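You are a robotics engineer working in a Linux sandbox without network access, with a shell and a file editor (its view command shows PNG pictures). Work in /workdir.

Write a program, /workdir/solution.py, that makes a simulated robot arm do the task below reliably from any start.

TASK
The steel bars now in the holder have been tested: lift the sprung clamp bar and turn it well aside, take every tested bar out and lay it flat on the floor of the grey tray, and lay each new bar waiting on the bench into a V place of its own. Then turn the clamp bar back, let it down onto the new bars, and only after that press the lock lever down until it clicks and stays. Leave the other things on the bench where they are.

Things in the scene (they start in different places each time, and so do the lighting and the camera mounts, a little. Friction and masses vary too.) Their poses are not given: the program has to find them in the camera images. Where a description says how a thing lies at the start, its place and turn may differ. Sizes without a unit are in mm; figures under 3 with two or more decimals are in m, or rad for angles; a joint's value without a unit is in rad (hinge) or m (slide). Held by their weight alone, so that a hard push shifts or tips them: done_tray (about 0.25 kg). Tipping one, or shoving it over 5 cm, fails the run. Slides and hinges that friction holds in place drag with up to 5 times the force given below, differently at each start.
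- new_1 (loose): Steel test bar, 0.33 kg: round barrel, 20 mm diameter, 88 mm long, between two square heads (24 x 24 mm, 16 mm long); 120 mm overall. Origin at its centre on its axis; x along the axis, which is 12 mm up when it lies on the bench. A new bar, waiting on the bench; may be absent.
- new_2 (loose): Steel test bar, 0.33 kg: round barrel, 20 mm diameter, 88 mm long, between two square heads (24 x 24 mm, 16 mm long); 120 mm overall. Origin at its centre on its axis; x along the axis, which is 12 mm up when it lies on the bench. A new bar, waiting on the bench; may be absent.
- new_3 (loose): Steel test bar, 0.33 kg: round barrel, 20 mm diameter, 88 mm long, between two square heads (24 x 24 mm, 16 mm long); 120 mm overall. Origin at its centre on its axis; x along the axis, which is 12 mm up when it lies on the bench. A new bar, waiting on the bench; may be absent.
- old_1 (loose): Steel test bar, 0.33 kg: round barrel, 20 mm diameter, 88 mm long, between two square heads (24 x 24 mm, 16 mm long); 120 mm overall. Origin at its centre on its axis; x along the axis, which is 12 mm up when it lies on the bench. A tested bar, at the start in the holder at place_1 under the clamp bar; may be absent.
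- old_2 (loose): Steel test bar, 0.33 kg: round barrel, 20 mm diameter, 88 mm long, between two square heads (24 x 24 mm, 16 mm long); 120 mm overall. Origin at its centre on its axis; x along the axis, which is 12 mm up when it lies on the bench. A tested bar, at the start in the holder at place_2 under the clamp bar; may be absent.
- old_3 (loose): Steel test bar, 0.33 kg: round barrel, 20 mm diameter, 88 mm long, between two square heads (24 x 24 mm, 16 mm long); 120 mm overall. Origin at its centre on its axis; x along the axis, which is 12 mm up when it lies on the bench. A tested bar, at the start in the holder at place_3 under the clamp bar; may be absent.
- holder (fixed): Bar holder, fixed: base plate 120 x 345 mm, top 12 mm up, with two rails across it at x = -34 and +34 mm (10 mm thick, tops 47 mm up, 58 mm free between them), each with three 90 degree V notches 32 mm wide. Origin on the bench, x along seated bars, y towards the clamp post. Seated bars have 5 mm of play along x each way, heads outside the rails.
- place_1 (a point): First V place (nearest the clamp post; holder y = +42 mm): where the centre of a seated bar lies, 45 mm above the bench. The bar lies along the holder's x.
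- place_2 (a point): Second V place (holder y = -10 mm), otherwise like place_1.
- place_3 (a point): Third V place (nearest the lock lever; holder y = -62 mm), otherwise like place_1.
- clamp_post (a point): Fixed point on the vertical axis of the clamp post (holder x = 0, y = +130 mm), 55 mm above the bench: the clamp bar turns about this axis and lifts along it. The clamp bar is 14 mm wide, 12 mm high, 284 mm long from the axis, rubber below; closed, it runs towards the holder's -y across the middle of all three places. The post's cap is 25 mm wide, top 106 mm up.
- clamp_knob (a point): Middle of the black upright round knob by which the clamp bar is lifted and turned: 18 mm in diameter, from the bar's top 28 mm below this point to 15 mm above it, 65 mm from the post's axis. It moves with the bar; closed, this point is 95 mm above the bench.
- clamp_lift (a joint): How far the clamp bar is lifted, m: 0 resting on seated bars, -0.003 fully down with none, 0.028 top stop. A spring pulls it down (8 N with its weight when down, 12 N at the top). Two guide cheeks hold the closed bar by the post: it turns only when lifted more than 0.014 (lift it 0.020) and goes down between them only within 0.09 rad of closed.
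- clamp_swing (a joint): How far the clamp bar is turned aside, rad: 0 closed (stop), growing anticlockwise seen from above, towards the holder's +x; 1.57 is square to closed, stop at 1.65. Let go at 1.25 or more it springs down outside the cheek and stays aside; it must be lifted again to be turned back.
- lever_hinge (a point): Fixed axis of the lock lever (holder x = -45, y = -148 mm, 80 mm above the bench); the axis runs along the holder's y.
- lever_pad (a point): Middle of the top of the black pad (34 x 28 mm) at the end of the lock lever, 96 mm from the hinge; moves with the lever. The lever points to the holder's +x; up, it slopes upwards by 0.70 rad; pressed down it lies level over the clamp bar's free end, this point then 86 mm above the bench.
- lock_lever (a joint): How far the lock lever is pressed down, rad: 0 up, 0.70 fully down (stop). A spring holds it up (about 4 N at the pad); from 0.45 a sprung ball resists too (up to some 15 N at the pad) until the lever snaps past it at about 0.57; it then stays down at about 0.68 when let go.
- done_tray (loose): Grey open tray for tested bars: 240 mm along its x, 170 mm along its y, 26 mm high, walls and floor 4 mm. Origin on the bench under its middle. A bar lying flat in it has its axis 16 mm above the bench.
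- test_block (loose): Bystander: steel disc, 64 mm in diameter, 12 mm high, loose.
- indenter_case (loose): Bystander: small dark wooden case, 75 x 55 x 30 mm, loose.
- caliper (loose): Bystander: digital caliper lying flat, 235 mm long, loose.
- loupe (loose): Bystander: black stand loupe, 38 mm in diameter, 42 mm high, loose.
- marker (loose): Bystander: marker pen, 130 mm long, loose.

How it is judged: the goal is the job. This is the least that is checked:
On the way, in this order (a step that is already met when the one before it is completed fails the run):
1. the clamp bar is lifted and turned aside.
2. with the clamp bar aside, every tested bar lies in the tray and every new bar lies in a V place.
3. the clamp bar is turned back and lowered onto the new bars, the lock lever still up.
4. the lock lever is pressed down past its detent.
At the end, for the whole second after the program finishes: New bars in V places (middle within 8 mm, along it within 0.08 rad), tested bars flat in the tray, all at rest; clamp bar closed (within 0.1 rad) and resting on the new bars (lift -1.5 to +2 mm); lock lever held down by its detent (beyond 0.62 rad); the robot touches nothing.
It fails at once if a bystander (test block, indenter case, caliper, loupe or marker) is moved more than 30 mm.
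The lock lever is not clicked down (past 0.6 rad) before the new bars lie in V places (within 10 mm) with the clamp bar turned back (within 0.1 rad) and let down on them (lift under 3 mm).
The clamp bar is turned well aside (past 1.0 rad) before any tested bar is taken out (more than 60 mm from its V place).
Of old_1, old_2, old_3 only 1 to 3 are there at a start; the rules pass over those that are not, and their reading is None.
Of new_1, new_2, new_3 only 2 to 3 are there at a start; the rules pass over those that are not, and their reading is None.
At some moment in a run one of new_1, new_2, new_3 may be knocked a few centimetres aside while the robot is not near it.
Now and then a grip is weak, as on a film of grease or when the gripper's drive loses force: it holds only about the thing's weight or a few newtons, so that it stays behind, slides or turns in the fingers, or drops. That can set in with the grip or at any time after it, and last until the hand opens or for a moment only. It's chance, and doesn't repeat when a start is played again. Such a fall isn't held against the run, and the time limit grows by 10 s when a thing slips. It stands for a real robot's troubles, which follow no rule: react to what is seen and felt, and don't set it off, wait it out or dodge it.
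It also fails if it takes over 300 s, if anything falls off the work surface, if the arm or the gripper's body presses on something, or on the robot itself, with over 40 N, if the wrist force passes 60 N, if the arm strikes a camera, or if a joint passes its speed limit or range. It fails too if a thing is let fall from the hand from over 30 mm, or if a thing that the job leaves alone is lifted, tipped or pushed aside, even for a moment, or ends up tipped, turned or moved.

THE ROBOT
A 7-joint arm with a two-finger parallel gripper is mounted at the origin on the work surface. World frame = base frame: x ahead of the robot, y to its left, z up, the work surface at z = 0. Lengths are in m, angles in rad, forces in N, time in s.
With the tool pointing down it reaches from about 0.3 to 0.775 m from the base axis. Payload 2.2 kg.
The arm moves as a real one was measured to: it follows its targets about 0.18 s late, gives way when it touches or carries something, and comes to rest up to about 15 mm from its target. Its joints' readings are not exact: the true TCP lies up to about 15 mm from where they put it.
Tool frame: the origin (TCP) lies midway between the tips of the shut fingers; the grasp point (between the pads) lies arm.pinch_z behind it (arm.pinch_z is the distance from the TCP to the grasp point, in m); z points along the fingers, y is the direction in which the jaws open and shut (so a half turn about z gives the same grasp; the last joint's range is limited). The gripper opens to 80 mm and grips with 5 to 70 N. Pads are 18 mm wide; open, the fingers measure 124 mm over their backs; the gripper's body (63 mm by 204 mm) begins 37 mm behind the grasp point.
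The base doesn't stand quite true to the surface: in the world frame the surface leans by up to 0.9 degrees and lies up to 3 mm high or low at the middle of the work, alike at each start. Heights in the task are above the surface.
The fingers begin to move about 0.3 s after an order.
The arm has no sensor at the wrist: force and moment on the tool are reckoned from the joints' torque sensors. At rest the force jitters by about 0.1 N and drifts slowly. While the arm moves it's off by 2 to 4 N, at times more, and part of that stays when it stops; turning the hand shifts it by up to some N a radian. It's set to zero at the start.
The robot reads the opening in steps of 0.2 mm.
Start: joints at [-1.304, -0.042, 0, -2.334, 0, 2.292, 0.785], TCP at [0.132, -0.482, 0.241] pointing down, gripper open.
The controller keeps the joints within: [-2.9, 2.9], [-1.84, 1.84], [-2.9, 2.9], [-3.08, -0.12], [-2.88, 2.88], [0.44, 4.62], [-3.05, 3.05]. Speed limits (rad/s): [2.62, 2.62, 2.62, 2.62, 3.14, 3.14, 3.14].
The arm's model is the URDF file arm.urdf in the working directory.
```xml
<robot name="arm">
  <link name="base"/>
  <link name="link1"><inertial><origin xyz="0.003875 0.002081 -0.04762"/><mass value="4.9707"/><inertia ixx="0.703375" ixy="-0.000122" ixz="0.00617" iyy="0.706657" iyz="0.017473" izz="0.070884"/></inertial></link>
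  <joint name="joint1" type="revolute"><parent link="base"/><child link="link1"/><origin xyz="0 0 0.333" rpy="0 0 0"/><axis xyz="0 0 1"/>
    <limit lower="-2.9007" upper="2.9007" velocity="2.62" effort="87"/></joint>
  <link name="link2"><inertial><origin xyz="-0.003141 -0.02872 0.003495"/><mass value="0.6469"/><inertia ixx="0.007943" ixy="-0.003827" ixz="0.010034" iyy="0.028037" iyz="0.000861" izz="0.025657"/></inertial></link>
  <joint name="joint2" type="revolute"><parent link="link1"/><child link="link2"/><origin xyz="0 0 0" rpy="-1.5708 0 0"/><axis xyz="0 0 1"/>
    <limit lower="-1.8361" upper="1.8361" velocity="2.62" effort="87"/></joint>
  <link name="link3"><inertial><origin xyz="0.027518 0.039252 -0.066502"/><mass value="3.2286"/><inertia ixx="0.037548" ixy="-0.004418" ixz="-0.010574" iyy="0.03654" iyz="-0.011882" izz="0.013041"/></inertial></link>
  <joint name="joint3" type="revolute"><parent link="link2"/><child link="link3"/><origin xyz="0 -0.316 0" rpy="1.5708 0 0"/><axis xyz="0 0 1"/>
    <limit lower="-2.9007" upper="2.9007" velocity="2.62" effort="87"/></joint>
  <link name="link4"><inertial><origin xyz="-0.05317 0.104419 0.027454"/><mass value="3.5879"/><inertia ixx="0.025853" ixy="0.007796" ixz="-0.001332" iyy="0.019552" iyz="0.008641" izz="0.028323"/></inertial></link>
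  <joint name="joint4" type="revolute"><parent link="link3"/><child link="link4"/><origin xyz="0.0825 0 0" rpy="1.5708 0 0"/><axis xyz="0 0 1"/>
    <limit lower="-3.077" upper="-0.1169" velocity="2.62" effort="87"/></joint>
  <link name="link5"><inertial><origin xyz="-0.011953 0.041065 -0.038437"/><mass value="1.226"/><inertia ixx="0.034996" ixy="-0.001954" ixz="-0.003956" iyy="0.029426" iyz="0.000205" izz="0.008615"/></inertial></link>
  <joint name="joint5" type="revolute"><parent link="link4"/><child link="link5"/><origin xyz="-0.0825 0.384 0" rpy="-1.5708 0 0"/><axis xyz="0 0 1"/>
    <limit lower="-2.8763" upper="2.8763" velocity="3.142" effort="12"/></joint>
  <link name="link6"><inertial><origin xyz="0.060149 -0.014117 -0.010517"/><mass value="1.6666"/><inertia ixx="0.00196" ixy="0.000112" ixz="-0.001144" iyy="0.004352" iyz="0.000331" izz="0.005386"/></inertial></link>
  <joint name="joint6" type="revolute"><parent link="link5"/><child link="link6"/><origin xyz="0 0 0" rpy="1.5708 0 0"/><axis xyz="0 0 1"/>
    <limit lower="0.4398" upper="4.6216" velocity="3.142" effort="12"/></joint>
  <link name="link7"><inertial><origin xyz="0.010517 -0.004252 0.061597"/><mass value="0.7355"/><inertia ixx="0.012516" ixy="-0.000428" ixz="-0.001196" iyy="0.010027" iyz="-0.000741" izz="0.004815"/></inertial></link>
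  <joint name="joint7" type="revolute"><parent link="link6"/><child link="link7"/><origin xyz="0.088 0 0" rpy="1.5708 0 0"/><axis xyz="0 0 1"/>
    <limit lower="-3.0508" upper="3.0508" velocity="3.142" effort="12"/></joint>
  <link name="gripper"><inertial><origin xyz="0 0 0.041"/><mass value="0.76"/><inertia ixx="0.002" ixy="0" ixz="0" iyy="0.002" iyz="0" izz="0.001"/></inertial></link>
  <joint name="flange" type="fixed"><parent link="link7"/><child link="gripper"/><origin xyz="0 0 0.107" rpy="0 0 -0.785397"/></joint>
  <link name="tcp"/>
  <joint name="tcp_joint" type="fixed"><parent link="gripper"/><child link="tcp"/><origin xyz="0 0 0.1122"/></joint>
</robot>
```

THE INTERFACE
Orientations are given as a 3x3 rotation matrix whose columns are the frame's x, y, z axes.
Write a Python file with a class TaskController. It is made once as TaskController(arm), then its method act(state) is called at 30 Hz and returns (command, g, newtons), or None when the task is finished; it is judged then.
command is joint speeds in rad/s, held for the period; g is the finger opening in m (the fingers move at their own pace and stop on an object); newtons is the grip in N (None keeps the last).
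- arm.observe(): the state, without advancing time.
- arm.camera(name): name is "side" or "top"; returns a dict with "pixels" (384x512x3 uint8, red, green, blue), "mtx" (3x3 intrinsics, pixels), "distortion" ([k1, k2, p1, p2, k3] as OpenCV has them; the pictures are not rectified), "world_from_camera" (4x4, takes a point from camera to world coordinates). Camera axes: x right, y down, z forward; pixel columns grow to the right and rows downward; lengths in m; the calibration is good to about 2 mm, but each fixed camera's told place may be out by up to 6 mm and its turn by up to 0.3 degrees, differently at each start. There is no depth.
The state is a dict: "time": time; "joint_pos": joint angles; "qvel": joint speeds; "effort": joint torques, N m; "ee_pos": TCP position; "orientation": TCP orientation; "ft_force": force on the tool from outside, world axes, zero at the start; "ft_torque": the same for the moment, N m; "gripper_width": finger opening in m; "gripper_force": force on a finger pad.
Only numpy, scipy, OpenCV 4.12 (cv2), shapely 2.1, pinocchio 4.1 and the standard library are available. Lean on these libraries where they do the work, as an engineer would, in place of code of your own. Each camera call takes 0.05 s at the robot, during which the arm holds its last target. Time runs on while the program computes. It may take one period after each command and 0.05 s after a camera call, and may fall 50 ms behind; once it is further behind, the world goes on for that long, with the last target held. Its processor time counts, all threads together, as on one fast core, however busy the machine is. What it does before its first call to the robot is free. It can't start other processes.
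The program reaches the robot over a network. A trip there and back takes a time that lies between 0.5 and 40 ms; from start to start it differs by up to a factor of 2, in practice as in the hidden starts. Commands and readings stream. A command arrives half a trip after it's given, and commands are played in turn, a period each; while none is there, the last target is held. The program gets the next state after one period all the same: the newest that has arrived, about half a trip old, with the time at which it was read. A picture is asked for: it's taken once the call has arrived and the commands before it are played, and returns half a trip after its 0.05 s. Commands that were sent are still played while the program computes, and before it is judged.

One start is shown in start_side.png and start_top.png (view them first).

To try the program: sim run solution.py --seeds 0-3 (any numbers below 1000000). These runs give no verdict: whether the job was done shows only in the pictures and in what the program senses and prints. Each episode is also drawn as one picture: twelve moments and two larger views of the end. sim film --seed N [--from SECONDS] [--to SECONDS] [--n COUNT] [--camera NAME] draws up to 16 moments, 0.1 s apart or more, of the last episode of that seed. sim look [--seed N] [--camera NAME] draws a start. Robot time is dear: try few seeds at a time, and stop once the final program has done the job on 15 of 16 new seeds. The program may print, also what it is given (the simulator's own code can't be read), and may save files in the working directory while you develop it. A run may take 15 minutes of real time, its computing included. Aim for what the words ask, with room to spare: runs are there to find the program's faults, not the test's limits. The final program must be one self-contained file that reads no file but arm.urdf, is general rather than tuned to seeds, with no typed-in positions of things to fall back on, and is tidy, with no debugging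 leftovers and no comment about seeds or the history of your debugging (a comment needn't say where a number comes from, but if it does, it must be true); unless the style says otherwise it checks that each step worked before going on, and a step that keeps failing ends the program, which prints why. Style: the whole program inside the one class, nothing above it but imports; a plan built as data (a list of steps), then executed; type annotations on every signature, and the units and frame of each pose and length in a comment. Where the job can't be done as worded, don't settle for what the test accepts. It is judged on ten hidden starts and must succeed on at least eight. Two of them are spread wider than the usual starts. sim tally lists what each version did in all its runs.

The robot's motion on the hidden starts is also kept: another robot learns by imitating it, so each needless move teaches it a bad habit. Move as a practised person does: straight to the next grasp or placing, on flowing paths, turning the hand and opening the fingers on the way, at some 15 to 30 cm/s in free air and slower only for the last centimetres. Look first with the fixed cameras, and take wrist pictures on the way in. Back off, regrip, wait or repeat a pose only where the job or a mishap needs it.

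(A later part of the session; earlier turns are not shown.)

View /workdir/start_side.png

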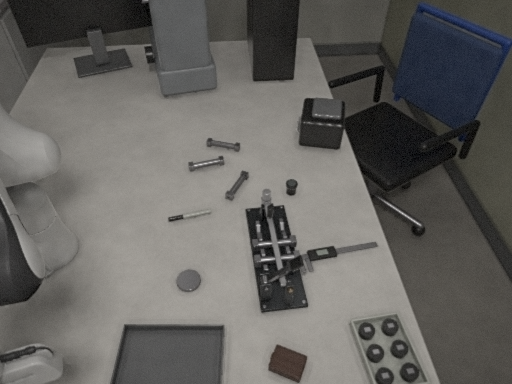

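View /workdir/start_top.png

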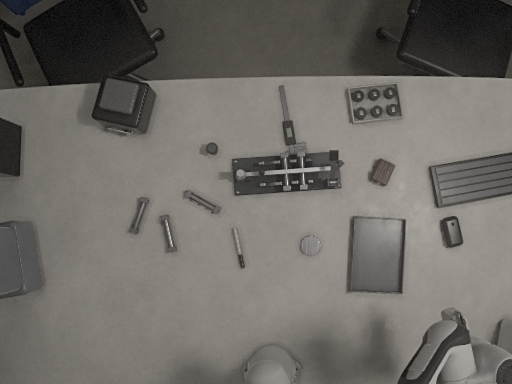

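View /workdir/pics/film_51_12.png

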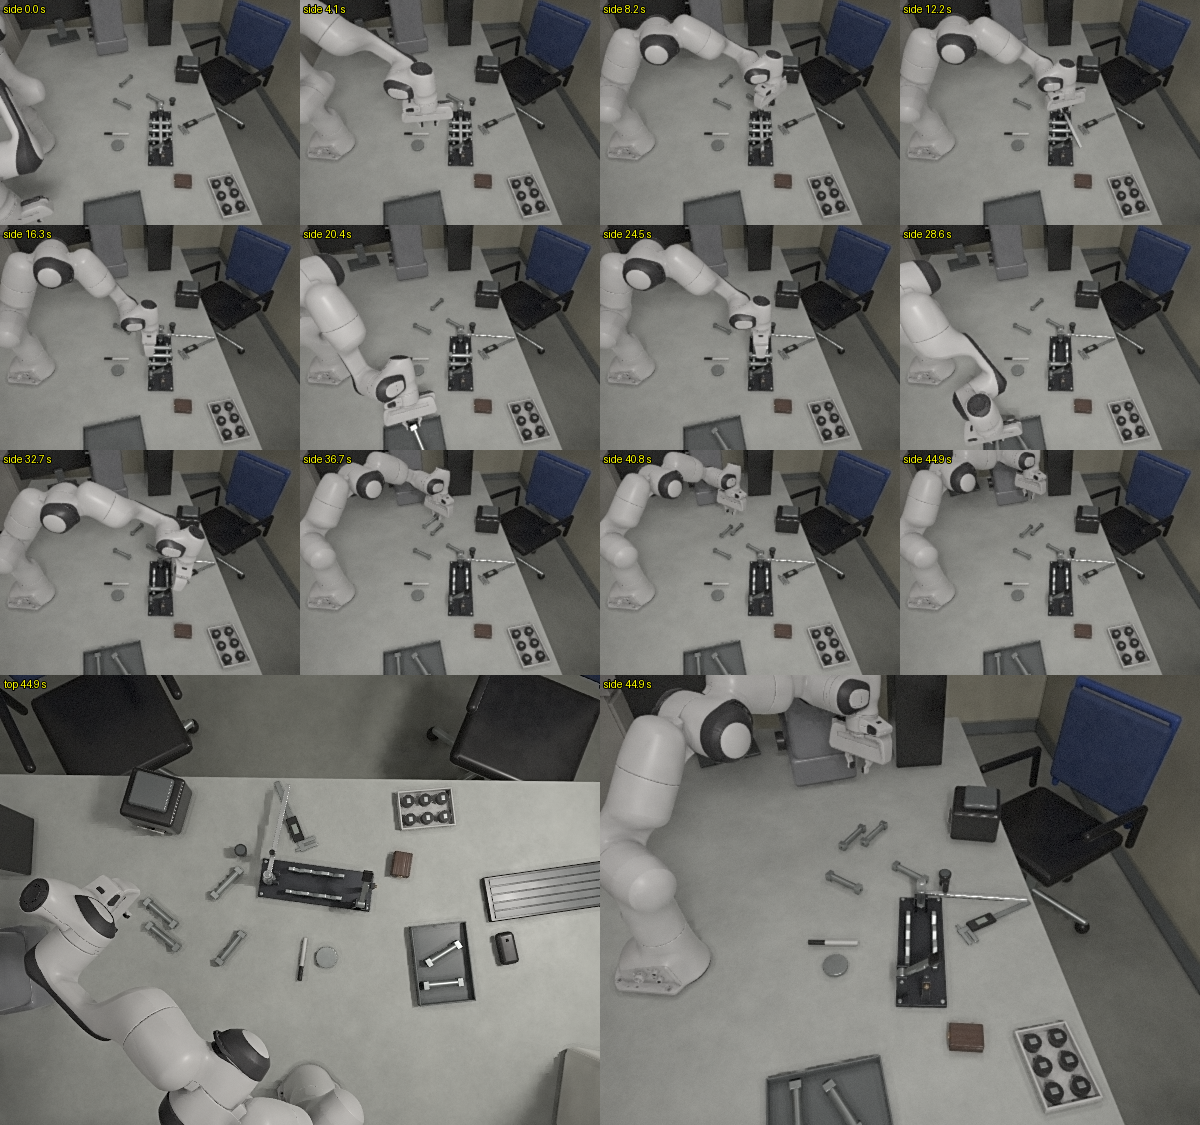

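```bash
cd /workdir && cat > /tmp/q.py <<'E'
import pickle,numpy as np
np.set_printoptions(suppress=True,linewidth=200,precision=2)
d=pickle.load(open('data/run_25293.pkl','rb'))
print(d['tray'][:3,3], np.arctan2(d['tray'][1,0],d['tray'][0,0]))
for l in d['log'][::8]:
    if 16<l['time']<24: print('%.1f'%l['time'],l['joint_pos'],l['hand'].round(3),l['goal'].round(3), l['ft_force'].round())
E
python /tmp/q.py; sed -n 250,262p src/d_vision.py; sim tally | tail -20
```

```text
[ 0.37 -0.39  0.  ] 0.0987479651798623
16.1 [ 0.09  0.51 -0.01 -2.16 -0.03  2.71  1.  ] [ 0.56  0.05  0.05 -0.13 -0.  ] [ 0.56  0.05  0.05 -0.13  0.  ] [-2. -1.  1.]
16.7 [ 0.09  0.51 -0.01 -2.16 -0.03  2.71  1.  ] [ 0.56  0.05  0.05 -0.13 -0.  ] [ 0.56  0.05  0.05 -0.13  0.  ] [-0. -0. -0.]
16.9 [ 0.09  0.51 -0.01 -2.16 -0.03  2.71  1.  ] [ 0.56  0.05  0.05 -0.13 -0.  ] [ 0.56  0.05  0.09 -0.13 -0.  ] [-0. -0. -4.]
17.2 [ 0.09  0.44 -0.01 -2.17 -0.03  2.65  1.  ] [ 0.56  0.05  0.08 -0.13  0.  ] [ 0.55  0.02  0.15 -0.24 -0.  ] [-0.  1. -6.]
17.5 [ 0.04  0.28 -0.01 -2.23 -0.02  2.55  1.03] [ 0.55  0.03  0.14 -0.21 -0.  ] [ 0.52 -0.04  0.17 -0.43 -0.  ] [ 1.  0. -2.]
17.7 [-0.05  0.15 -0.01 -2.32 -0.02  2.52  1.11] [ 0.52 -0.03  0.17 -0.39 -0.  ] [ 0.49 -0.09  0.18 -0.63 -0.  ] [-0.  1. -4.]
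18.0 [-0.17  0.08 -0.01 -2.39 -0.02  2.52  1.2 ] [ 0.49 -0.1   0.18 -0.63  0.  ] [ 0.47 -0.14  0.17 -0.8  -0.  ] [-1. -1. -3.]
18.3 [-0.29  0.05 -0.01 -2.44 -0.02  2.53  1.26] [ 0.47 -0.14  0.17 -0.77  0.  ] [ 0.47 -0.14  0.17 -0.8  -0.  ] [-2. -1. -3.]
18.9 [-0.31  0.05 -0.01 -2.44 -0.02  2.53  1.27] [ 0.47 -0.14  0.17 -0.8   0.  ] [ 0.45 -0.16  0.18 -0.88 -0.06] [ 0. -0. -3.]
19.1 [-0.32  0.03 -0.01 -2.47 -0.04  2.57  1.32] [ 0.46 -0.15  0.18 -0.85 -0.03] [ 0.42 -0.2   0.18 -1.09 -0.23] [ 1.  2. -4.]
19.4 [-0.45 -0.06 -0.01 -2.62 -0.32  2.76  1.66] [ 0.42 -0.2   0.18 -1.07 -0.21] [ 0.4  -0.25  0.17 -1.27 -0.39] [-2.  1. -2.]
19.7 [-0.58 -0.04 -0.01 -2.63 -0.79  2.84  2.14] [ 0.4  -0.24  0.18 -1.23 -0.37] [ 0.38 -0.3   0.14 -1.42 -0.5 ] [-1.  0. -2.]
20.0 [-0.71  0.09 -0.01 -2.54 -1.3   2.86  2.66] [ 0.38 -0.3   0.14 -1.38 -0.49] [ 0.37 -0.35  0.08 -1.47 -0.55] [-2.  1. -4.]
20.2 [-0.78  0.29 -0.01 -2.4  -1.62  2.83  2.95] [ 0.37 -0.34  0.09 -1.41 -0.55] [ 0.37 -0.35  0.06 -1.47 -0.55] [-1.  3.  2.]
20.5 [-0.81  0.38  0.01 -2.33 -1.74  2.83  2.97] [ 0.38 -0.36  0.07 -1.31 -0.56] [ 0.37 -0.35  0.04 -1.47 -0.55] [-0.  2.  0.]
20.8 [-0.82  0.44  0.03 -2.3  -1.81  2.81  2.97] [ 0.37 -0.35  0.05 -1.22 -0.54] [ 0.37 -0.35  0.03 -1.47 -0.55] [-1.  1.  0.]
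21.0 [-0.83  0.47  0.04 -2.29 -1.84  2.8   2.97] [ 0.37 -0.35  0.04 -1.19 -0.54] [ 0.37 -0.35  0.03 -1.47 -0.55] [-1. -0. -0.]
21.3 [-0.83  0.49  0.05 -2.28 -1.86  2.8   2.97] [ 0.37 -0.35  0.03 -1.17 -0.53] [ 0.37 -0.35  0.03 -1.47 -0.55] [-1.  1. -0.]
21.6 [-0.84  0.49  0.05 -2.28 -1.89  2.8   2.97] [ 0.37 -0.35  0.03 -1.13 -0.53] [ 0.37 -0.35  0.03 -1.17 -0.53] [-1. -0. -0.]
22.2 [-0.99  0.52  0.15 -2.23 -2.23  2.92  2.97] [ 0.38 -0.35  0.03 -0.86 -0.51] [ 0.37 -0.35  0.05 -1.17 -0.53] [-3.  0.  0.]
22.5 [-0.93  0.46  0.09 -2.27 -2.12  2.93  2.97] [ 0.38 -0.35  0.05 -0.96 -0.52] [ 0.38 -0.32  0.1  -1.1  -0.49] [-0. -2. -1.]
22.8 [-0.83  0.32 -0.01 -2.36 -1.92  3.02  2.97] [ 0.38 -0.33  0.09 -1.15 -0.5 ] [ 0.41 -0.27  0.13 -0.96 -0.42] [-3. -0.  1.]
23.0 [-0.73  0.2  -0.   -2.48 -1.46  3.05  2.55] [ 0.41 -0.27  0.12 -1.09 -0.43] [ 0.45 -0.22  0.15 -0.81 -0.34] [-2. -0.  1.]
23.3 [-0.58  0.12  0.01 -2.57 -0.81  3.04  1.9 ] [ 0.44 -0.22  0.14 -0.92 -0.35] [ 0.49 -0.17  0.16 -0.65 -0.26] [-2. -0.  0.]
23.6 [-0.38  0.09  0.   -2.54 -0.33  2.92  1.38] [ 0.48 -0.17  0.16 -0.68 -0.28] [ 0.53 -0.12  0.17 -0.48 -0.18] [-1. -1.  0.]
23.8 [-0.25  0.12 -0.   -2.42 -0.14  2.77  1.16] [ 0.52 -0.12  0.17 -0.52 -0.19] [ 0.57 -0.06  0.17 -0.32 -0.09] [-1. -1. -1.]
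        Given `shadows` to choose from, the pose is taken as rough and searched round first.
        The rating is the share of the contrast that the bar explains, compared with nothing
        and with a long plain rod; NaN if too little of it is in sight.
        """
        def misfit(values: np.ndarray, shape: np.ndarray | None = None) -> np.ndarray:
            parts = [(values[5:] - self.light) * 100 * self.light.any()]
            for view, compare in zip(views, comparers):
                mesh = (self.bar_mesh(values[:5], view.eye) if shape is None
                        else self.apply(self.frame(values[:5]), shape))
                if floor < 0.008:
                    mesh = np.vstack([self.cast(mesh, values[5:], floor), mesh])
                parts.append(compare(mesh))
            return np.concatenate(parts)
version 1, grab.py: 1 runs, on seeds 0; peak wrist force 0 N, highest fall 0 mm, largest shift of a thing to be left alone 0 mm
version 2, grab.py: 16 runs, on seeds 0-15; peak wrist force 0 N, highest fall 0 mm, largest shift of a thing to be left alone 0 mm
version 3, grab.py: 16 runs, on seeds 0-15; peak wrist force 0 N, highest fall 0 mm, largest shift of a thing to be left alone 0 mm
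version 4, exp1.py: 2 runs, on seeds 3,13; peak wrist force 13 N, highest fall 0 mm, largest shift of a thing to be left alone 0 mm
version 5, exp2.py: 3 runs, on seeds 3,7,9; peak wrist force 13 N, highest fall 0 mm, largest shift of a thing to be left alone 0 mm
version 6, dev.py: 1 runs, on seeds 2; peak wrist force 16 N, highest fall 0 mm, largest shift of a thing to be left alone 0 mm
version 7, dev.py: 2 runs, on seeds 2-3; peak wrist force 29 N, highest fall 0 mm, largest shift of a thing to be left alone 0 mm
version 8, dev.py: 6 runs, on seeds 4-9; peak wrist force 26 N, highest fall 0 mm, largest shift of a thing to be left alone 0 mm
version 9, dev.py: 2 runs, on seeds 10-11; peak wrist force 38 N, highest fall 47 mm, largest shift of a thing to be left alone 25 mm
version 10, dev.py: 2 runs, on seeds 10,12; peak wrist force 25 N, highest fall 75 mm, largest shift of a thing to be left alone 9 mm
The program as it stands hasn't run.
```

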